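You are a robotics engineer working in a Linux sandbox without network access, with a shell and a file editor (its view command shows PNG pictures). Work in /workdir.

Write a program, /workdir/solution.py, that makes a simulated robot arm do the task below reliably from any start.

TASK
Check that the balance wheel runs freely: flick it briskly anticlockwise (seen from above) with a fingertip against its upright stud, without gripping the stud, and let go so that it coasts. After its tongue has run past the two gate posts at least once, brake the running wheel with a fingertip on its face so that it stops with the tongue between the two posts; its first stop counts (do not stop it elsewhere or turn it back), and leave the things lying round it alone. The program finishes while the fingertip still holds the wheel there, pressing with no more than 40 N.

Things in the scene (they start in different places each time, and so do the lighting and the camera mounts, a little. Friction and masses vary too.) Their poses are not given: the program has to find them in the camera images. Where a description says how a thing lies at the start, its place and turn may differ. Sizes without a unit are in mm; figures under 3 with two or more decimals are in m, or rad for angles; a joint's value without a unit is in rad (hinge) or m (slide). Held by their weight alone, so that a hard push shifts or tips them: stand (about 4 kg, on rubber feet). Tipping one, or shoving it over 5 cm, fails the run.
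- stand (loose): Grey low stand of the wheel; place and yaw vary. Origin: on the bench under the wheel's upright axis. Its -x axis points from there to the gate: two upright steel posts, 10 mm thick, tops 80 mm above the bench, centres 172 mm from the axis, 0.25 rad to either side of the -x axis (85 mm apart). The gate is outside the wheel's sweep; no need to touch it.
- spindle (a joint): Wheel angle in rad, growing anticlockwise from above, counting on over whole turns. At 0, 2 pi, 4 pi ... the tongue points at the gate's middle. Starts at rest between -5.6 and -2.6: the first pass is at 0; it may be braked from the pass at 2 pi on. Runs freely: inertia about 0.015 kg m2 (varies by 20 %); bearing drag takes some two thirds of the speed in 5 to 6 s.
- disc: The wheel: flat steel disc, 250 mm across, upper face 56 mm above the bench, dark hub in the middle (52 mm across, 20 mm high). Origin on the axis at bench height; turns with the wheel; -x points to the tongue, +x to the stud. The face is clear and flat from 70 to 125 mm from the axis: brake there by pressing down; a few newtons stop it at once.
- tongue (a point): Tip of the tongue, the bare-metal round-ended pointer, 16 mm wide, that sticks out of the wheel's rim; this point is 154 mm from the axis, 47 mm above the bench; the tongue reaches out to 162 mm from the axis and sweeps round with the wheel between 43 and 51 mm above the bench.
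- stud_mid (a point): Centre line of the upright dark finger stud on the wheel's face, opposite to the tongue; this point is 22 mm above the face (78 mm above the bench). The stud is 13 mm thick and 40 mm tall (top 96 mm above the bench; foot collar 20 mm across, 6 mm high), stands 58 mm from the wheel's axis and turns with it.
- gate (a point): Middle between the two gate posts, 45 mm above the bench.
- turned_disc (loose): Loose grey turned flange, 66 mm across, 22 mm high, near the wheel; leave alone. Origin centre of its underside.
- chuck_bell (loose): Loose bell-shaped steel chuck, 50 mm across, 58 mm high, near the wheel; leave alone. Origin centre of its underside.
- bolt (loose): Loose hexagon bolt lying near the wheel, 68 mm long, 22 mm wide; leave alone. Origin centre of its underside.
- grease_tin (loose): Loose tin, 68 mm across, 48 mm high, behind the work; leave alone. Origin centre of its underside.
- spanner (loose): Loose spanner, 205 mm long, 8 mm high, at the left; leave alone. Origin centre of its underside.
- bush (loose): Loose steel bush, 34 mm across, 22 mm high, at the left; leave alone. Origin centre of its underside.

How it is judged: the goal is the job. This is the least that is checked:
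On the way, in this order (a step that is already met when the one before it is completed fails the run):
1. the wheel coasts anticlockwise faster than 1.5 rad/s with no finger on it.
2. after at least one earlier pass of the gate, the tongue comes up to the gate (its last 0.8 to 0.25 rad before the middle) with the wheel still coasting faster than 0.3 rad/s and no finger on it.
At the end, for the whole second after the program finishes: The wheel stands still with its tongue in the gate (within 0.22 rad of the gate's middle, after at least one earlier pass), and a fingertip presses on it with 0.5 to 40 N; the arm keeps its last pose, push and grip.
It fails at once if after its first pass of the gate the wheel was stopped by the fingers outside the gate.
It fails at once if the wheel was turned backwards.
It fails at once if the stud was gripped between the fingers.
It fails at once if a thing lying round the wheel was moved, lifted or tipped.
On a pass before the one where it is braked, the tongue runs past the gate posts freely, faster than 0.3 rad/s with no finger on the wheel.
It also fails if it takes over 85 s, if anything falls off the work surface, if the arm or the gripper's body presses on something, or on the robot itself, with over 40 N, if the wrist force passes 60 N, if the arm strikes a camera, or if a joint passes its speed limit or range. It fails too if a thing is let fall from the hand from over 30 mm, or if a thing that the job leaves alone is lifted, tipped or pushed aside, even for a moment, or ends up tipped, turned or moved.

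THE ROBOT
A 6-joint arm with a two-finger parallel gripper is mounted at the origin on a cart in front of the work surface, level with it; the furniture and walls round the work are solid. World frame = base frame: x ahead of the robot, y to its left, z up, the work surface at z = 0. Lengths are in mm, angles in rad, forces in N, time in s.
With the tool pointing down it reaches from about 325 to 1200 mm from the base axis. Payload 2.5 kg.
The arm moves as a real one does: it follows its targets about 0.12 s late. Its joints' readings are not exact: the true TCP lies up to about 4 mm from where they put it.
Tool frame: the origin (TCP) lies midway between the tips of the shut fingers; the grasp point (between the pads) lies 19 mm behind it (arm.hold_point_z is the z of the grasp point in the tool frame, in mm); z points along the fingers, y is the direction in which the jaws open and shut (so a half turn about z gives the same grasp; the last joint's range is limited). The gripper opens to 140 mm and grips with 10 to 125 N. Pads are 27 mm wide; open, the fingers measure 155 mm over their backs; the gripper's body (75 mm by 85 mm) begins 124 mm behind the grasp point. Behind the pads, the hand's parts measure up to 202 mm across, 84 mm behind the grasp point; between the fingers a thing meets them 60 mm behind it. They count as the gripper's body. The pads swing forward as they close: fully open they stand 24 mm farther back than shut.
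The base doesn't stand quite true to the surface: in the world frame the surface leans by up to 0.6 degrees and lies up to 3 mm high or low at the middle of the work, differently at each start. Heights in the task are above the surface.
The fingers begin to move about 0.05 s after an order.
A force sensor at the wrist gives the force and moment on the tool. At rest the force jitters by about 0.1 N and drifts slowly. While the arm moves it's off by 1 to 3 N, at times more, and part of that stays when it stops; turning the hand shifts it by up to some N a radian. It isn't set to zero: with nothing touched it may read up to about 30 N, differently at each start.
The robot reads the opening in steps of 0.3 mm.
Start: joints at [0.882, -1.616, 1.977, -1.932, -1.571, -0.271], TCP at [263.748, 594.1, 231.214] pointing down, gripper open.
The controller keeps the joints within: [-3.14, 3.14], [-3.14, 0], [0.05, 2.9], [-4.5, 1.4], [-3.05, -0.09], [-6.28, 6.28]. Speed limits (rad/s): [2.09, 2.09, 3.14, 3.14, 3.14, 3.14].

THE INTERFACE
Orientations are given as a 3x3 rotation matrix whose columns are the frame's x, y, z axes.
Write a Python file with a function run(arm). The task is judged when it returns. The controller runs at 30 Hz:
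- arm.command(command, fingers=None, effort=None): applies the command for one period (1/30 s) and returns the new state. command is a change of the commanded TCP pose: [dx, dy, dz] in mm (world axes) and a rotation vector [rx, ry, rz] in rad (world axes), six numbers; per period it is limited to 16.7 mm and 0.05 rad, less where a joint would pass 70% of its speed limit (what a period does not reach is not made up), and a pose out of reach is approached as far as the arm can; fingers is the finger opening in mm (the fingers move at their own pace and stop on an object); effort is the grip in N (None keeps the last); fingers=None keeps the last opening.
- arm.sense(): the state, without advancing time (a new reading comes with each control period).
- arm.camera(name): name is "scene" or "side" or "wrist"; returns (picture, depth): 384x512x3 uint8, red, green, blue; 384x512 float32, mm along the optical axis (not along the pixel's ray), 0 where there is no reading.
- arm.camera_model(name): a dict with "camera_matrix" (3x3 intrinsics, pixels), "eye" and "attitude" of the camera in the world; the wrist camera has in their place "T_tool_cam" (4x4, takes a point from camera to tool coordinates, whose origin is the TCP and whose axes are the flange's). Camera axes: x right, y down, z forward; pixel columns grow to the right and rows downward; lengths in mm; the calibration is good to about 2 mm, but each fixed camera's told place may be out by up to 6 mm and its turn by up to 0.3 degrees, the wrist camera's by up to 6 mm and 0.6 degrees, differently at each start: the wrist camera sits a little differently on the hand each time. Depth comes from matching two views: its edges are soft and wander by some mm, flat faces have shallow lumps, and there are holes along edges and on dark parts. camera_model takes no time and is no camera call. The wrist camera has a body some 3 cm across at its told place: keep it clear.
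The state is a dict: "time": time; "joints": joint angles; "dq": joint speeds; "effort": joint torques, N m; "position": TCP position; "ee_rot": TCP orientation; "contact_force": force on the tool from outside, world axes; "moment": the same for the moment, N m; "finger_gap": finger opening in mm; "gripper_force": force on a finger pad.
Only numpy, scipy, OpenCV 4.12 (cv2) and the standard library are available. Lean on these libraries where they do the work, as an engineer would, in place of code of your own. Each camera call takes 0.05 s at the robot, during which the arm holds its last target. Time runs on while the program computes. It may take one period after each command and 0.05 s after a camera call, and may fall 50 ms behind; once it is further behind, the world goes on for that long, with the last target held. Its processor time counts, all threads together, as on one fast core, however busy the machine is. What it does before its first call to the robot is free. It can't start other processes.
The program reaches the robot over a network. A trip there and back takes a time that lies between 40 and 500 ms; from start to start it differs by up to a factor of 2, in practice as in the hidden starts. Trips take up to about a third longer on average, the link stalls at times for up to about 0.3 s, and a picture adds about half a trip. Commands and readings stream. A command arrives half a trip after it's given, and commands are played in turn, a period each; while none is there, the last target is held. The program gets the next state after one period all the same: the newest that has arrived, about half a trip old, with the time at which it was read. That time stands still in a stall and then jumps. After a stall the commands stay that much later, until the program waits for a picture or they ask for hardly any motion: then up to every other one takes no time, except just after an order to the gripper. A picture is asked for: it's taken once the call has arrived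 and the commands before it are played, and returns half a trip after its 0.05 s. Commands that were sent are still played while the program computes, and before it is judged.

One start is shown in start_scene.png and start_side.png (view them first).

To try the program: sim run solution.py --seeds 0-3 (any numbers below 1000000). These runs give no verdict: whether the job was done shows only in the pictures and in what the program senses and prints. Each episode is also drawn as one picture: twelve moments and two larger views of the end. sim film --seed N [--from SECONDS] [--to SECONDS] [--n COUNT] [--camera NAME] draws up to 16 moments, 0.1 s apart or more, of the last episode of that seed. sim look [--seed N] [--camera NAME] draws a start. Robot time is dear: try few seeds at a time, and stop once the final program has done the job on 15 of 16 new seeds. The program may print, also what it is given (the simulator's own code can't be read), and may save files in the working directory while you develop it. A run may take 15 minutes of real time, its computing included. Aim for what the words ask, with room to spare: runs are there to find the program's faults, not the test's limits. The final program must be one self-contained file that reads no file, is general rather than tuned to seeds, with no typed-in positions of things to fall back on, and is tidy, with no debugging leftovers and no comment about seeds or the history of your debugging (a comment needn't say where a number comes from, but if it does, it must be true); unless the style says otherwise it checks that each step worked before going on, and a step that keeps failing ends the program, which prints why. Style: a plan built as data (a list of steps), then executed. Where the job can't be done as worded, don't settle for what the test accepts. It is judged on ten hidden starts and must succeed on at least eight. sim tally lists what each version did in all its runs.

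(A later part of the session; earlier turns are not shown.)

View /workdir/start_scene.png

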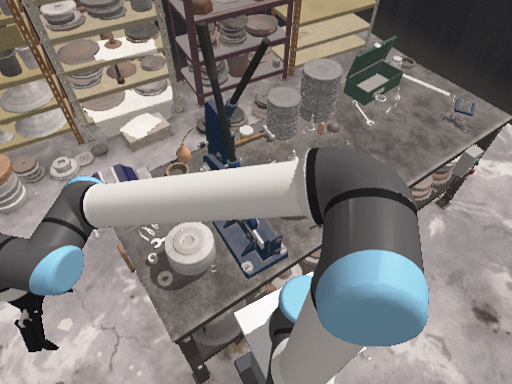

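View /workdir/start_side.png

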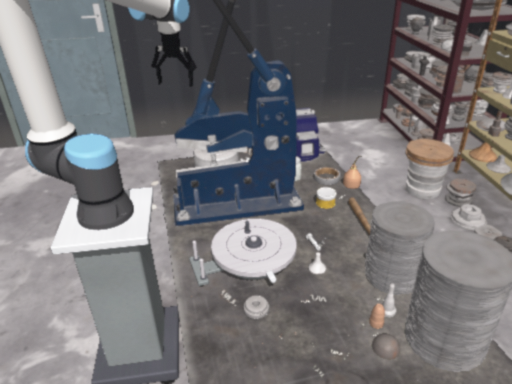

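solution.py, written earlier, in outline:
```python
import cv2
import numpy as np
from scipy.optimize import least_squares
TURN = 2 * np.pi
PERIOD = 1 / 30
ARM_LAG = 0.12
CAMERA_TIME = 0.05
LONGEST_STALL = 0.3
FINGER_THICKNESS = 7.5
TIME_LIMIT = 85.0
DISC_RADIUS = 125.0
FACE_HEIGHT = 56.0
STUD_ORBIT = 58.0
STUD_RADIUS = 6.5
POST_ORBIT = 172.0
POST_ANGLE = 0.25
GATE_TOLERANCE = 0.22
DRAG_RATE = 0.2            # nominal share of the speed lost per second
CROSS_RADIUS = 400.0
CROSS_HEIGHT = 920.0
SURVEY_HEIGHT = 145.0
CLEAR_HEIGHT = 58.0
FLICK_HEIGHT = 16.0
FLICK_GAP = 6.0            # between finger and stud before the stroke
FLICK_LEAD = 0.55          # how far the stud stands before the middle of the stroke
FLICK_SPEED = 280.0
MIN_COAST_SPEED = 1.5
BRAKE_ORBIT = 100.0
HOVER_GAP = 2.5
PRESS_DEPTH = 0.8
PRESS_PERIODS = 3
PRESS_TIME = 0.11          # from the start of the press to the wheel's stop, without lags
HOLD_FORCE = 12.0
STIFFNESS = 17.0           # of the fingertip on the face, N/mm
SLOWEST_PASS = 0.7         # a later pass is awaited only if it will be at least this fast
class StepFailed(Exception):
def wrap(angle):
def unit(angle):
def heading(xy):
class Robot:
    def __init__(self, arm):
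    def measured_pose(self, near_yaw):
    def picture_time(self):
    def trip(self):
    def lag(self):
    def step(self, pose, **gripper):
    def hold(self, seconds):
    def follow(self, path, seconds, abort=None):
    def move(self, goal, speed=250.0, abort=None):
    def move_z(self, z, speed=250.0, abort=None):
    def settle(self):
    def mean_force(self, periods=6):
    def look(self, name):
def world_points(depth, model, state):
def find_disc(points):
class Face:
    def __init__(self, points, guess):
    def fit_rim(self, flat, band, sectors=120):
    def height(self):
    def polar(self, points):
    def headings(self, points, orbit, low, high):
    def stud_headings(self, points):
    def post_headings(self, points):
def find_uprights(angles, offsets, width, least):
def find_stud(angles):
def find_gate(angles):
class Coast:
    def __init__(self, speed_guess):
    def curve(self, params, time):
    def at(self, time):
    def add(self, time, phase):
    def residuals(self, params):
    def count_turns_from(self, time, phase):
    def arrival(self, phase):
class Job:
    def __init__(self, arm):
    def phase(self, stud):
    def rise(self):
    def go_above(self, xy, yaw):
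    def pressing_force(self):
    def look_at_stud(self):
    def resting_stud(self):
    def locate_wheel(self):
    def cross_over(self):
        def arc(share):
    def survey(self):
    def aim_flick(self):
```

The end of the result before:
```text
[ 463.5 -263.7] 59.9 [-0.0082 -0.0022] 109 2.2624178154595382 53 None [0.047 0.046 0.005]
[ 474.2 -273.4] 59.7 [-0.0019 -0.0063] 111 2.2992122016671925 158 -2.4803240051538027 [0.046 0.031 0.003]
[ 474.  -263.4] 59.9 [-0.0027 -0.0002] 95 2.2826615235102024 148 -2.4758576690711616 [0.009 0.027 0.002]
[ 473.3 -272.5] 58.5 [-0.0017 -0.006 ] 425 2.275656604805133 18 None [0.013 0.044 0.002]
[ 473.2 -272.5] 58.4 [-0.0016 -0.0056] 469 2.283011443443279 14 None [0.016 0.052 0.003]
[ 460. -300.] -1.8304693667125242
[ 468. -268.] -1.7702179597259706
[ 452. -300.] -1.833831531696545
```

```bash
cd /workdir; cat solution.py dev/tail.py > dev/w.py; sim run dev/w.py --seeds 0-1
cat > dev/an.py <<'E'
import sys,pickle,numpy as np
sys.path.insert(0,'/workdir')
from solution import *
for f in sys.argv[1:]:
    d=pickle.load(open(f,'rb'));print('==',f,'trip',round(d['trip'],3),'pt',np.round(d['pt'],2)[-25:])
    t=np.array([s['time'] for c,s in d['log']]);F=np.array([s['contact_force'] for c,s in d['log']]);C=np.array([c for c,s in d['log']]);P=np.array([s['position'] for c,s in d['log']])
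    print('stalls',[round(t[i],2) for i in range(1,len(t)-1) if t[i+1]==t[i] and t[i-1]!=t[i]])
    for v in d['coast']:
        c=Coast(1);c.__dict__.update(v)
        print('params',c.params.round(3),'t',round(c.times[0],2),round(c.times[-1],2),'release',np.round(d['release'],2),'extrap',np.round(c.at(d['release'][0]),2))
        print((np.array(c.phases)-c.at(np.array(c.times))[0]).round(3))
    r=d['release'][0];k=np.flatnonzero((t>r-.7)&(t<r+.3))
    print('flick F',np.linalg.norm(F[k]-F[k[0]],axis=1).round(1));print('v',(np.linalg.norm(np.diff(P[k,:2],axis=0),axis=1)/np.diff(t[k])).round())
    if d['stop_time']:
        k=np.flatnonzero((t>d['stop_time']-.15)&(t<d['stop_time']+.3))
        for i in k: print(round(t[i]-d['stop_time'],3),(F[i]-d['force_zero']).round(1),(P[i]-d['hover'][:3]).round(2))
E
python3 dev/an.py dev/r_*.pkl
```

```text
seed 0: ran (33.76 s)
  peaks (forces smoothed over 0.04 s; joint_speed as a share of its limit): {'wrist_N': 26.62, 'joint_speed': 0.54}
  printed:
    wheel at [ 456.5 -303.3], gate heading -3.106, tongue 3.13 rad before it
    flicked to 5.7 rad/s; braking at 2.06 rad/s after 2 free pass(es)
    done: tongue +0.017 rad from the gate's middle, held with 12.7 N
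    /workdir/dev/r_1799217351_45645.pkl
seed 1: ran (35.02 s)
  peaks (forces smoothed over 0.04 s; joint_speed as a share of its limit): {'wrist_N': 19.55, 'joint_speed': 0.47}
  printed:
    wheel at [ 468.8 -268.3], gate heading -2.479, tongue 4.66 rad before it
    flicked to 4.4 rad/s; braking at 1.27 rad/s after 2 free pass(es)
    done: tongue +0.085 rad from the gate's middle, held with 10.7 N
    /workdir/dev/r_1799217370_46876.pkl
seed 0 drawn, picture: /workdir/pics/film_6_0.png
seed 1 drawn, picture: /workdir/pics/film_6_1.png
2 run
== dev/r_1799217351_45645.pkl trip 0.094 pt [0.15 0.18 0.23 0.19 0.2  0.19 0.21 0.19 0.19 0.17 0.19 0.2  0.42 0.19
 0.19 0.17 0.2  0.18 0.19 0.18 0.19 0.2  0.18 0.2  0.17]
stalls [np.float64(16.4), np.float64(24.06), np.float64(26.92), np.float64(30.15)]
params [7.837 3.1   0.212 0.022] t 28.83 29.95 release [26.06 -2.  ] extrap [-3.95  5.65]
[-0.005 -0.     0.01  -0.004  0.011 -0.014  0.003]
flick F [ 0.   0.2  0.1  0.2  0.2  0.3  0.3  0.3  0.1  0.2  0.5  1.   1.3  1.4
 14.3 36.2 14.8 15.7  9.7  3.6  2.6  3.   3.1  3.1  2.3  2.3  1.4  0.8
  0.9  0.8]
v [  0.   0.   0.   3.  10.  16.  22.  26.  27.  29.  31.  40.  59.  83.
  92. 145. 184. 219. 246. 241. 196. 146.  91.  49.  27.  18.  12.   8.
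   6.]
-0.128 [-0.1 -0.2  0.7] [ 0.04 -0.04 -0.22]
-0.094 [ 0.3 -0.1  0.5] [ 0.08 -0.07 -0.69]
-0.061 [-0.2 -0.4 -0.1] [ 0.08 -0.07 -1.39]
-0.036 [-0.1 -0.1 -0.3] [ 0.05 -0.03 -1.93]
-0.003 [-0.2 -0.1  0.1] [-0.01  0.01 -2.49]
0.031 [ 0.4 18.  17.9] [ 0.18  0.34 -2.79]
0.072 [-4.9  1.  10.4] [ 0.15 -0.05 -2.74]
0.097 [-4.9  1.6 11.5] [ 0.12 -0.21 -2.75]
0.139 [-5.3  2.  12.5] [ 0.11 -0.29 -2.76]
0.172 [-5.6  2.2 12.7] [ 0.11 -0.32 -2.76]
0.206 [-5.7  2.1 12.7] [ 0.11 -0.33 -2.76]
0.231 [-5.7  2.1 12.8] [ 0.11 -0.34 -2.77]
0.272 [-5.7  2.  12.8] [ 0.1  -0.34 -2.77]
== dev/r_1799217370_46876.pkl trip 0.056 pt [0.13 0.13 0.13 0.13 0.13 0.13 0.13 0.12 0.14 0.13 0.13 0.14 0.13 0.13
 0.12 0.13 0.13 0.13 0.13 0.13 0.14 0.12 0.13 0.13 0.13]
stalls []
params [2.621 3.195 0.189 0.011] t 27.53 31.51 release [25.81 -3.6 ] extrap [-3.9   4.44]
[-0.006  0.017  0.007 -0.019 -0.017  0.011 -0.013 -0.01   0.    -0.002
  0.016  0.019  0.01   0.013  0.015 -0.005 -0.011 -0.007  0.016 -0.006
 -0.005 -0.003 -0.021 -0.024 -0.014  0.004  0.008  0.002  0.003  0.006
  0.011]
flick F [ 0.   0.3  0.1  0.2  1.9  5.7  7.8  7.7  6.2  3.6  1.5  3.   9.1 18.3
 22.3 18.7 12.2  6.6  2.2  1.6  2.8  2.6  2.3  2.3  1.8  1.4  1.   1.
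  1.   0.8]
v [  0.   0.   2.   6.  10.  16.  20.  25.  29.  34.  42.  53.  69.  95.
 130. 172. 213. 241. 243. 214. 165. 111.  69.  40.  24.  15.  10.   7.
   4.]
-0.144 [-0.  -0.1  0.4] [ 0.04 -0.05 -0.23]
-0.111 [-0.1 -0.   0.4] [ 0.06 -0.08 -0.72]
-0.078 [-0.3 -0.3  0.1] [ 0.06 -0.08 -1.42]
-0.044 [-0.2 -0.3 -0.1] [ 0.03 -0.03 -2.1 ]
-0.011 [ 0.1 -0.2 -0. ] [-0.02  0.02 -2.6 ]
0.022 [-0.7 -3.4  4.1] [ 0.01 -0.17 -2.78]
0.056 [-2.3 -1.3  5.5] [ 0.09 -0.42 -2.79]
0.089 [-3.5  0.3  9.9] [ 0.1  -0.39 -2.85]
0.122 [-3.8  0.9 10.2] [ 0.11 -0.45 -2.84]
0.156 [-4.   0.9 10.3] [ 0.1  -0.47 -2.84]
0.189 [-4.2  1.  10.5] [ 0.1  -0.49 -2.84]
0.222 [-4.3  1.  10.6] [ 0.1  -0.5  -2.84]
0.256 [-4.4  1.  10.7] [ 0.1  -0.5  -2.85]
0.289 [-4.4  1.  10.7] [ 0.1  -0.5  -2.85]
```

View /workdir/pics/film_6_1.png

```bash
cd /workdir; sim film --seed 0 --from 25 --to 26.6 --n 16 --camera wrist; python3 - <<'E'
import pickle,numpy as np
d=pickle.load(open('dev/r_1799217351_45645.pkl','rb'))
for c,s in d['log']:
    if 23.8<s['time']<28.9: print(round(s['time'],3),c.round(1),s['position'].round(1),s['contact_force'].round(1))
print(d['stop_time'],d['stud'],d['gate'])
E
```

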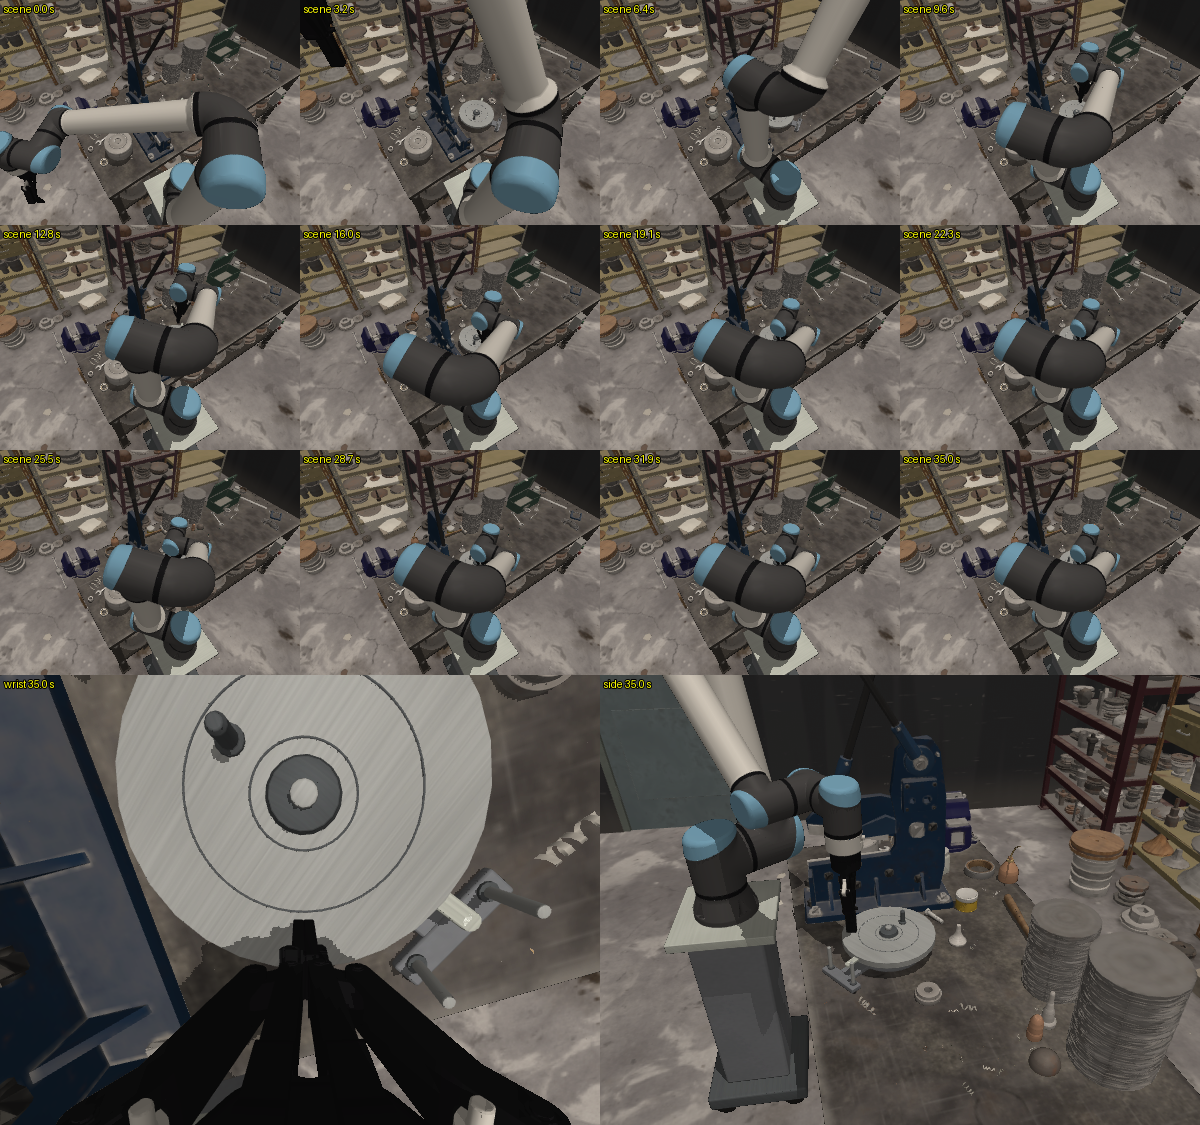

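```text
picture: /workdir/pics/part_0_0.png
23.808 [ 383.4 -294.   114.6   -2.5] [ 383.4 -294.   117.2] [  2.    3.8 -15.3]
23.842 [ 383.4 -294.   113.5   -2.5] [ 383.4 -294.   117.1] [  2.1   3.7 -15.2]
23.875 [ 383.4 -294.   112.3   -2.5] [ 383.5 -294.   116.9] [  2.1   3.7 -14.9]
23.908 [ 383.4 -294.   111.    -2.5] [ 383.5 -294.1  116.6] [  2.2   3.6 -15.2]
23.933 [ 383.4 -294.   109.6   -2.5] [ 383.5 -294.1  116.3] [  2.3   3.7 -15.3]
23.967 [ 383.4 -294.   108.1   -2.5] [ 383.5 -294.1  115.7] [  2.    3.7 -15.4]
24.008 [ 383.4 -294.   106.6   -2.5] [ 383.5 -294.1  114.6] [  1.8   3.7 -15.2]
24.042 [ 383.4 -294.   105.1   -2.5] [ 383.5 -294.1  113.6] [  1.9   3.9 -15.4]
24.058 [ 383.4 -294.   103.7   -2.5] [ 383.5 -294.1  113.1] [  2.    3.7 -15.7]
24.058 [ 383.4 -294.   102.2   -2.5] [ 383.5 -294.1  113.1] [  2.    3.7 -15.7]
24.058 [ 383.4 -294.   100.7   -2.5] [ 383.5 -294.1  113.1] [  2.    3.7 -15.7]
24.058 [ 383.4 -294.    99.2   -2.5] [ 383.5 -294.1  113.1] [  2.    3.7 -15.7]
24.058 [ 383.4 -294.    97.7   -2.5] [ 383.5 -294.1  113.1] [  2.    3.7 -15.7]
24.058 [ 383.4 -294.    96.2   -2.5] [ 383.5 -294.1  113.1] [  2.    3.7 -15.7]
24.058 [ 383.4 -294.    94.7   -2.5] [ 383.5 -294.1  113.1] [  2.    3.7 -15.7]
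24.3 [ 383.4 -294.    93.2   -2.5] [ 383.4 -293.9  105.6] [  2.2   3.5 -15.6]
24.333 [ 383.4 -294.    91.7   -2.5] [ 383.4 -293.9  105.4] [  2.1   3.3 -15.3]
24.375 [ 383.4 -294.    90.2   -2.5] [ 383.4 -294.   105.2] [  2.1   3.5 -15.2]
24.4 [ 383.4 -294.    88.7   -2.5] [ 383.4 -294.   105.1] [  2.1   3.4 -14.8]
24.442 [ 383.4 -294.    87.2   -2.5] [ 383.5 -294.1  104.6] [  1.8   3.2 -14.5]
24.475 [ 383.4 -294.    85.8   -2.5] [ 383.5 -294.1  103.7] [  1.7   3.4 -14.8]
24.5 [ 383.4 -294.    84.3   -2.5] [ 383.5 -294.1  102.9] [  1.7   3.4 -15.1]
24.542 [ 383.4 -294.    82.8   -2.5] [ 383.5 -294.1  101.3] [  1.8   3.7 -14.8]
24.567 [ 383.4 -294.    81.4   -2.5] [ 383.5 -294.1  100.3] [  2.2   4.  -14.8]
24.608 [ 383.4 -294.    80.1   -2.5] [ 383.5 -294.1   98.5] [  2.3   3.8 -14.9]
24.642 [ 383.4 -294.    78.9   -2.5] [ 383.5 -294.1   97. ] [  1.8   4.  -15.1]
24.675 [ 383.4 -294.    77.8   -2.5] [ 383.5 -294.    95.6] [  1.6   3.9 -15. ]
24.708 [ 383.4 -294.    76.9   -2.5] [ 383.4 -294.    94.1] [  1.5   3.6 -15.3]
24.733 [ 383.4 -294.    76.2   -2.5] [ 383.4 -294.    93. ] [  1.2   3.5 -15.2]
24.767 [ 383.4 -294.    75.6   -2.5] [ 383.4 -294.    91.5] [  1.5   3.5 -15.5]
24.808 [ 383.4 -294.    75.3   -2.5] [ 383.4 -294.    89.6] [  1.5   3.9 -15.2]
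24.842 [ 383.4 -294.    75.2   -2.5] [ 383.4 -294.    88.1] [  2.5   3.6 -15.5]
24.875 [ 383.4 -294.    75.2   -2.5] [ 383.4 -294.    86.7] [  1.7   3.9 -15.2]
24.908 [ 383.4 -294.    75.2   -2.5] [ 383.4 -294.    85.2] [  1.7   3.9 -15.3]
24.942 [ 383.4 -294.    75.2   -2.5] [ 383.4 -294.    83.7] [  2.    3.9 -15.6]
24.975 [ 383.4 -294.    75.2   -2.5] [ 383.4 -294.    82.3] [  2.    3.4 -15.5]
25.008 [ 383.4 -294.    75.2   -2.5] [ 383.4 -294.    81. ] [  1.9   3.1 -15.5]
25.042 [ 383.4 -294.    75.2   -2.5] [ 383.4 -294.    79.8] [  2.    3.3 -15.8]
25.067 [ 383.4 -294.    75.2   -2.5] [ 383.4 -294.    79. ] [  2.2   3.7 -15.6]
25.108 [ 383.4 -294.    75.2   -2.5] [ 383.4 -294.    77.7] [  2.    3.7 -15.9]
25.133 [ 383.4 -294.    75.2   -2.5] [ 383.4 -294.    77.1] [  2.1   3.6 -15.7]
25.175 [ 383.4 -294.    75.2   -2.5] [ 383.4 -294.    76.3] [  1.9   3.5 -15.6]
25.2 [ 383.4 -294.    75.2   -2.5] [ 383.4 -293.9   75.9] [  2.    3.6 -15.6]
25.242 [ 383.4 -294.    75.2   -2.5] [ 383.4 -293.9   75.5] [  2.    3.4 -15.5]
25.275 [ 383.4 -294.    75.2   -2.5] [ 383.4 -294.    75.4] [  1.9   3.6 -15.4]
25.3 [ 383.4 -294.    75.2   -2.5] [ 383.4 -294.    75.3] [  1.9   3.6 -15.4]
25.342 [ 383.4 -294.    75.2   -2.5] [ 383.4 -294.    75.2] [  1.8   3.8 -15.4]
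25.367 [ 384.  -294.8   75.2   -2.5] [ 383.4 -294.    75.2] [  1.8   3.7 -15.4]
25.4 [ 384.6 -295.6   75.2   -2.5] [ 383.4 -294.    75.2] [  1.9   3.6 -15.4]
25.442 [ 385.2 -296.5   75.2   -2.5] [ 383.4 -294.    75.2] [  1.9   3.7 -15.4]
25.475 [ 385.8 -297.3   75.2   -2.5] [ 383.4 -294.    75.2] [  1.9   3.8 -15.4]
25.508 [ 386.4 -298.1   75.2   -2.5] [ 383.5 -294.1   75.2] [  1.8   3.8 -15.3]
25.542 [ 386.9 -298.9   75.2   -2.5] [ 383.7 -294.3   75.2] [  1.8   3.9 -15.4]
25.567 [ 387.5 -299.7   75.2   -2.5] [ 384.  -294.6   75.2] [  1.9   3.7 -15.6]
25.608 [ 388.8 -301.5   75.2   -2.5] [ 384.5 -295.4   75.2] [  2.1   3.6 -15.5]
25.633 [ 390.8 -304.2   75.2   -2.5] [ 384.8 -295.9   75.2] [  1.8   3.6 -15.3]
25.675 [ 393.5 -307.9   75.2   -2.5] [ 385.5 -296.8   75.2] [  1.8   3.8 -15.2]
25.708 [ 396.9 -312.6   75.2   -2.5] [ 386.1 -297.6   75.2] [  1.5   3.8 -15. ]
25.733 [ 400.9 -318.2   75.2   -2.5] [ 386.5 -298.2   75.1] [  1.2   4.3 -14.9]
25.767 [ 405.7 -324.8   75.2   -2.5] [ 387.3 -299.3   75.1] [  1.4   4.7 -14.7]
25.8 [ 411.2 -332.4   75.2   -2.5] [ 388.5 -300.9   75.1] [  0.8   4.6 -15.6]
25.833 [ 416.6 -339.9   75.2   -2.5] [ 390.1 -303.2   75.1] [ -7.1  14.3 -12. ]
25.875 [ 420.5 -345.2   75.2   -2.5] [ 391.9 -306.6   74.7] [-30.2  11.4  -0.4]
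25.9 [ 422.7 -348.3   75.2   -2.5] [ 393.8 -309.6   74.6] [-12.5   7.3 -15.7]
25.933 [ 423.5 -349.4   75.2   -2.5] [ 397.5 -314.5   74.6] [-13.5   6.9 -15.5]
25.975 [ 423.5 -349.4   76.3   -2.5] [ 403.  -321.8   74.6] [ -7.4   6.3 -16.3]
26.0 [ 423.5 -349.4   79.5   -2.5] [ 406.7 -326.7   74.8] [ -1.5   4.3 -16.4]
26.042 [ 423.5 -349.4   84.    -2.5] [ 412.7 -334.7   75.2] [  2.8   1.2 -15. ]
26.075 [ 423.5 -349.4   88.9   -2.5] [ 416.5 -340.    75.5] [  3.4   1.2 -14.7]
26.1 [ 423.5 -349.4   93.8   -2.5] [ 418.7 -343.    75.5] [  3.6   1.2 -14.8]
26.142 [ 423.5 -349.4   98.6   -2.5] [ 420.9 -346.1   76. ] [  3.4   1.9 -17.3]
26.175 [ 423.5 -349.4  103.5   -2.5] [ 421.9 -347.4   77.4] [  2.5   2.8 -17.4]
26.208 [ 423.5 -349.4  108.4   -2.5] [ 422.4 -348.1   79.7] [  2.    2.8 -17.5]
26.233 [ 423.5 -349.4  112.9   -2.5] [ 422.7 -348.4   82. ] [  2.    3.3 -16.8]
26.275 [ 423.5 -349.4  116.    -2.5] [ 423.  -348.8   86.9] [  1.6   3.6 -16.2]
26.308 [ 423.5 -349.4  117.2   -2.5] [ 423.2 -349.    91.3] [  2.2   3.4 -16.1]
26.342 [ 424.2 -349.3  117.2   -2.5] [ 423.3 -349.2   95.9] [  2.2   3.1 -15.8]
26.367 [ 426.2 -349.   117.2   -2.5] [ 423.4 -349.3   99.4] [  2.    2.7 -15.3]
26.4 [ 429.5 -348.5  117.2   -2.6] [ 423.5 -349.4  104.1] [  2.4   2.8 -14.9]
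26.433 [ 433.9 -347.8  117.2   -2.6] [ 423.6 -349.5  108.3] [  2.2   2.7 -14.3]
26.475 [ 439.3 -347.   117.2   -2.6] [ 423.8 -349.7  112.4] [  1.6   3.2 -13.9]
26.508 [ 445.3 -346.   117.2   -2.7] [ 424.2 -349.7  114.5] [  1.2   3.7 -14. ]
26.542 [ 451.8 -345.   117.2   -2.7] [ 425.2 -349.5  115.8] [  0.9   3.7 -15. ]
26.575 [ 458.4 -344.   117.2   -2.8] [ 426.9 -349.1  116.4] [  0.5   3.2 -15. ]
26.608 [ 465.1 -343.   117.2   -2.8] [ 429.7 -348.6  116.7] [  0.1   3.9 -14.7]
26.642 [ 471.7 -342.   117.2   -2.8] [ 433.4 -348.1  117. ] [  0.2   4.4 -15.1]
26.675 [ 478.3 -341.   117.2   -2.9] [ 437.9 -347.3  117.1] [  0.2   4.6 -15.2]
26.708 [ 484.9 -340.   117.2   -2.9] [ 443.2 -346.5  117.2] [  0.4   3.9 -15.5]
26.742 [ 491.5 -339.   117.2   -3. ] [ 449.  -345.7  117.3] [  0.3   3.4 -15.4]
26.775 [ 498.1 -337.9  117.2   -3. ] [ 455.1 -344.7  117.3] [  0.3   3.5 -15.7]
26.808 [ 504.8 -336.9  117.2   -3.1] [ 461.4 -343.8  117.3] [  0.1   3.9 -16. ]
26.833 [ 511.4 -335.9  117.2   -3.1] [ 466.2 -343.1  117.3] [ -0.6   4.3 -16.1]
26.875 [ 518.  -334.9  117.2   -3.2] [ 474.4 -341.8  117.3] [  0.2   4.6 -15.5]
26.908 [ 524.6 -333.9  117.2   -3.2] [ 480.9 -340.8  117.3] [  0.8   5.7 -15.9]
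26.917 [ 531.1 -332.9  117.2   -3.3] [ 482.6 -340.6  117.3] [  0.9   5.2 -15.9]
26.917 [ 537.1 -332.   117.2   -3.3] [ 482.6 -340.6  117.3] [  0.9   5.2 -15.9]
26.917 [ 542.5 -331.2  117.2   -3.3] [ 482.6 -340.6  117.3] [  0.9   5.2 -15.9]
26.917 [ 546.9 -330.5  117.2   -3.4] [ 482.6 -340.6  117.3] [  0.9   5.2 -15.9]
26.917 [ 550.2 -330.   117.2   -3.4] [ 482.6 -340.6  117.3] [  0.9   5.2 -15.9]
26.917 [ 552.3 -329.7  117.2   -3.4] [ 482.6 -340.6  117.3] [  0.9   5.2 -15.9]
27.142 [ 552.9 -329.5  117.2   -3.4] [ 520.5 -334.7  117.4] [  2.7   5.4 -15.3]
27.175 [ 552.9 -329.5  116.5   -3.4] [ 522.3 -334.4  117.3] [  1.6   5.7 -15.1]
27.208 [ 552.9 -329.5  114.4   -3.4] [ 523.3 -334.1  117.2] [  0.5   5.5 -15.3]
27.233 [ 552.9 -329.5  111.2   -3.4] [ 524.1 -334.   117.2] [ -0.9   5.4 -15.7]
27.267 [ 552.9 -329.5  107.1   -3.4] [ 526.2 -333.6  117.1] [ -0.8   5.2 -15.8]
27.308 [ 552.9 -329.5  102.7   -3.4] [ 530.6 -332.9  117.1] [  0.2   5.7 -16.5]
27.342 [ 552.9 -329.5   98.3   -3.4] [ 535.  -332.3  117.2] [  0.6   6.6 -15.5]
27.375 [ 552.9 -329.5   93.9   -3.4] [ 539.4 -331.7  117.2] [  1.6   6.3 -15.8]
27.408 [ 552.9 -329.5   89.4   -3.4] [ 543.4 -331.1  117.3] [  1.6   5.9 -15.3]
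27.433 [ 552.9 -329.5   85.    -3.4] [ 546.  -330.7  117.3] [  1.9   5.9 -15. ]
27.475 [ 552.9 -329.5   80.6   -3.4] [ 549.1 -330.3  117.3] [  1.5   6.8 -14.8]
27.5 [ 552.9 -329.5   76.2   -3.4] [ 550.4 -330.1  117. ] [  1.9   6.8 -14.1]
27.533 [ 552.9 -329.5   71.8   -3.4] [ 551.6 -330.   116.3] [  1.7   6.3 -13.9]
27.567 [ 552.9 -329.5   67.7   -3.4] [ 552.3 -329.9  114.7] [  1.2   6.4 -14. ]
27.608 [ 552.9 -329.5   64.5   -3.4] [ 552.8 -329.9  111.7] [  1.2   6.3 -13.9]
27.633 [ 552.9 -329.5   62.4   -3.4] [ 553.  -329.8  109.3] [  0.6   6.4 -14. ]
27.675 [ 552.9 -329.5   61.7   -3.4] [ 553.1 -329.8  104.6] [  0.6   6.4 -15.3]
27.708 [ 552.9 -329.5   61.7   -3.4] [ 553.1 -329.7  100.5] [  0.6   6.3 -14.7]
27.742 [ 552.9 -329.5   61.7   -3.4] [ 553.1 -329.7   96.3] [  0.6   6.1 -15. ]
27.767 [ 552.9 -329.5   61.7   -3.4] [ 553.1 -329.7   93. ] [  0.7   6.4 -14.8]
27.808 [ 552.9 -329.5   61.7   -3.4] [ 553.  -329.6   87.6] [  1.1   6.4 -14.8]
27.842 [ 552.9 -329.5   61.7   -3.4] [ 553.  -329.6   83.2] [  0.5   6.4 -14.8]
27.867 [ 552.9 -329.5   61.7   -3.4] [ 553.  -329.6   79.9] [  0.7   5.6 -15.3]
27.908 [ 552.9 -329.5   61.7   -3.4] [ 553.  -329.6   74.6] [  1.6   5.4 -15.7]
27.942 [ 552.9 -329.5   61.7   -3.4] [ 552.9 -329.5   70.8] [  0.4   5.6 -16. ]
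27.975 [ 552.9 -329.5   61.7   -3.4] [ 552.8 -329.4   67.6] [  0.7   5.9 -16.8]
28.008 [ 552.9 -329.5   61.7   -3.4] [ 552.7 -329.3   65.2] [  0.9   6.4 -16.7]
28.042 [ 552.9 -329.5   61.7   -3.4] [ 552.7 -329.3   63.6] [  1.1   6.2 -15.7]
28.067 [ 552.9 -329.5   61.7   -3.4] [ 552.7 -329.3   62.9] [  1.    6.2 -15.8]
28.108 [ 552.9 -329.5   61.7   -3.4] [ 552.8 -329.4   62.2] [  0.9   6.2 -15.6]
28.142 [ 552.9 -329.5   61.7   -3.4] [ 552.8 -329.4   61.9] [  1.    6.4 -15.6]
28.167 [ 552.9 -329.5   61.7   -3.4] [ 552.8 -329.4   61.8] [  1.1   6.4 -15.3]
28.208 [ 552.9 -329.5   61.7   -3.4] [ 552.9 -329.5   61.7] [  0.9   6.4 -15.4]
28.233 [ 552.9 -329.5   61.7   -3.4] [ 552.9 -329.5   61.7] [  0.8   6.2 -15.4]
28.267 [ 552.9 -329.5   61.7   -3.4] [ 552.9 -329.5   61.7] [  0.8   6.3 -15.5]
28.3 [ 552.9 -329.5   61.7   -3.4] [ 552.9 -329.5   61.7] [  0.8   6.4 -15.2]
30.685924262970467 -3.0655090656883965 -3.10595351900685
```

View /workdir/pics/part_0_0.png

```bash
cd /workdir; cp pics/part_0_0.png dev/p1.png; python3 - <<'E'
import pickle,numpy as np,glob
for f in sorted(glob.glob('dev/r_*')):
    d=pickle.load(open(f,'rb'))
    c=d['coast'][0];print(np.round(c['times'],3),np.round(c['phases'],3),(np.diff(c['phases'])/np.diff(c['times'])).round(2),d['stud'],d['gate'],d['centre'],d['face'],d['face_z'],d['hover'],d['flick_yaw'])
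for c,s in d['log']:
    if 24.9<s['time']<25.95: print(round(s['time'],3),c.round(1),s['position'].round(1),s['contact_force'].round(1),s['finger_gap'])
E
```

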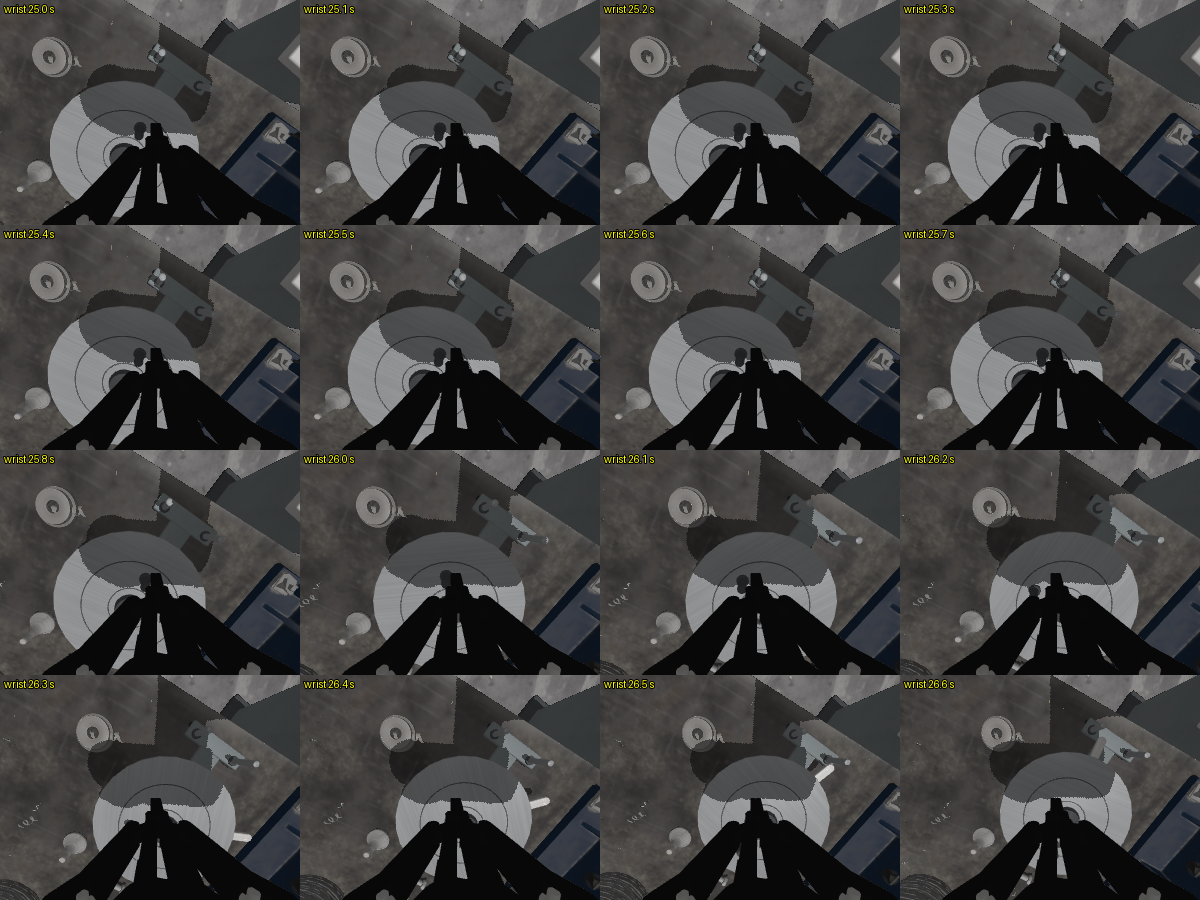

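```text
[28.828 29.019 29.194 29.394 29.578 29.769 29.953] [ 7.832  8.418  8.939  9.485  9.992 10.461 10.93 ] [3.06 2.97 2.73 2.76 2.45 2.56] -3.0655090656883965 -3.10595351900685 [ 456.45088159 -303.31472601] {'centre': array([ 461.0925694 , -303.35026042]), 'plane': array([ 3.43142280e-03, -6.78092335e-03,  5.54555883e+01])} 59.19599850572393 [ 552.94960206 -329.54442194   61.69599851   -3.40699439] -2.5155090656883967
[27.53  27.656 27.789 27.922 28.056 28.181 28.322 28.456 28.589 28.722
 28.847 28.981 29.114 29.247 29.381 29.514 29.647 29.781 29.897 30.039
 30.172 30.306 30.447 30.581 30.714 30.839 30.972 31.106 31.239 31.372
 31.506] [ 2.615  3.033  3.434  3.807  4.2    4.584  4.955  5.319  5.681  6.022
  6.353  6.683  6.992  7.305  7.609  7.883  8.164  8.447  8.709  8.97
  9.23   9.485  9.728  9.964 10.207 10.438 10.664 10.873 11.085 11.293
 11.497] [3.34 3.   2.8  2.94 3.08 2.62 2.73 2.72 2.56 2.65 2.47 2.31 2.35 2.28
 2.06 2.1  2.13 2.25 1.84 1.96 1.91 1.71 1.77 1.82 1.85 1.69 1.57 1.58
 1.56 1.53] 2.245411084171089 -2.479193124304713 [ 468.7637114  -268.25708623] {'centre': array([ 465.20855007, -262.84931846]), 'plane': array([-8.80924181e-03, -1.69400411e-03,  6.31030553e+01])} 59.493725625136214 [ 3.71082008e+02 -2.46849498e+02  6.19937256e+01 -2.15745677e-01] -0.3461815694187038
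24.933 [ 4.353e+02 -2.027e+02  7.550e+01 -3.000e-01] [ 435.3 -202.7   77.6] [-1.2 -8.2 -4.2] 0.0
24.967 [ 4.353e+02 -2.027e+02  7.550e+01 -3.000e-01] [ 435.2 -202.6   76.8] [-1.3 -8.4 -4.6] 0.0
25.0 [ 4.353e+02 -2.027e+02  7.550e+01 -3.000e-01] [ 435.2 -202.6   76.3] [-1.2 -8.4 -4.2] 0.0
25.033 [ 4.353e+02 -2.027e+02  7.550e+01 -3.000e-01] [ 435.2 -202.6   76. ] [-1.2 -8.3 -4.1] 0.0
25.067 [ 4.353e+02 -2.027e+02  7.550e+01 -3.000e-01] [ 435.2 -202.6   75.7] [-1.3 -8.4 -4. ] 0.0
25.1 [ 4.353e+02 -2.027e+02  7.550e+01 -3.000e-01] [ 435.3 -202.6   75.6] [-1.2 -8.3 -3.9] 0.0
25.133 [ 4.353e+02 -2.027e+02  7.550e+01 -3.000e-01] [ 435.3 -202.7   75.6] [-1.3 -8.1 -3.8] 0.0
25.167 [ 4.350e+02 -2.036e+02  7.550e+01 -3.000e-01] [ 435.3 -202.7   75.5] [-1.2 -8.1 -3.5] -0.0
25.2 [ 4.346e+02 -2.046e+02  7.550e+01 -3.000e-01] [ 435.3 -202.7   75.5] [-1.3 -8.1 -3.7] -0.0
25.233 [ 4.343e+02 -2.055e+02  7.550e+01 -3.000e-01] [ 435.3 -202.7   75.5] [-1.3 -7.8 -3.7] -0.0
25.267 [ 4.339e+02 -2.065e+02  7.550e+01 -3.000e-01] [ 435.2 -202.9   75.5] [-1.2 -6.4 -2.9] -0.0
25.3 [ 4.336e+02 -2.074e+02  7.550e+01 -3.000e-01] [ 435.  -203.2   75.4] [-2.3 -3.2 -0.9] -0.0
25.333 [ 4.333e+02 -2.083e+02  7.550e+01 -3.000e-01] [ 434.7 -203.7   75.4] [-3.3 -1.2 -0.7] -0.0
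25.367 [ 4.329e+02 -2.093e+02  7.550e+01 -3.000e-01] [ 434.3 -204.2   75.2] [-3.9 -1.1 -2. ] -0.0
25.4 [ 4.322e+02 -2.113e+02  7.550e+01 -3.000e-01] [ 433.9 -204.9   75.1] [-3.8 -2.5 -3.2] -0.0
25.433 [ 4.310e+02 -2.145e+02  7.550e+01 -3.000e-01] [ 433.6 -205.8   75.1] [-2.8 -4.8 -3.7] -0.0
25.467 [ 4.295e+02 -2.188e+02  7.550e+01 -3.000e-01] [ 433.3 -206.9   75.2] [-1.9 -6.7 -4. ] -0.0
25.5 [ 4.275e+02 -2.242e+02  7.550e+01 -3.000e-01] [ 433.  -208.3   75.3] [-2.2 -5.3 -4.1] -0.0
25.533 [ 4.252e+02 -2.308e+02  7.550e+01 -3.000e-01] [ 432.3 -209.9   75.2] [-4.3  0.4 -2.3] -0.0
25.567 [ 4.224e+02 -2.384e+02  7.550e+01 -3.000e-01] [ 431.2 -211.9   75. ] [-7.1  8.4  1.6] -0.0
25.6 [ 4.192e+02 -2.472e+02  7.550e+01 -3.000e-01] [ 429.8 -214.7   74.7] [-9.  12.1  1.5] -0.0
25.633 [ 4.161e+02 -2.560e+02  7.550e+01 -3.000e-01] [ 428.  -218.7   74.4] [-8.4  9.2 -2.1] -0.0
25.667 [ 4.139e+02 -2.621e+02  7.550e+01 -3.000e-01] [ 426.  -224.1   74.3] [-5.2  3.5 -4.9] -0.0
25.7 [ 4.126e+02 -2.657e+02  7.550e+01 -3.000e-01] [ 423.9 -230.9   74.4] [-2.8 -1.8 -5.3] -0.0
25.733 [ 4.121e+02 -2.670e+02  7.550e+01 -3.000e-01] [ 421.6 -238.5   74.7] [-2.3 -6.5 -4.9] -0.0
25.767 [ 4.121e+02 -2.670e+02  7.660e+01 -3.000e-01] [ 419.3 -246.3   75.1] [-2.2 -9.3 -4.3] -0.0
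25.8 [ 4.121e+02 -2.670e+02  7.980e+01 -3.000e-01] [ 417.2 -253.1   75.4] [ -2.6 -10.5  -4.1] -0.0
25.833 [ 4.121e+02 -2.670e+02  8.430e+01 -3.000e-01] [ 415.5 -258.3   75.6] [ -1.7 -10.6  -3.5] 0.0
25.867 [ 4.121e+02 -2.670e+02  8.920e+01 -3.000e-01] [ 414.2 -261.8   75.9] [-2.  -9.9 -4.9] 0.0
25.9 [ 4.121e+02 -2.670e+02  9.410e+01 -3.000e-01] [ 413.2 -263.9   76.8] [-1.8 -9.2 -5.7] 0.0
25.933 [ 4.121e+02 -2.670e+02  9.890e+01 -3.000e-01] [ 412.6 -265.    78.6] [-1.5 -8.9 -5.4] 0.0
```

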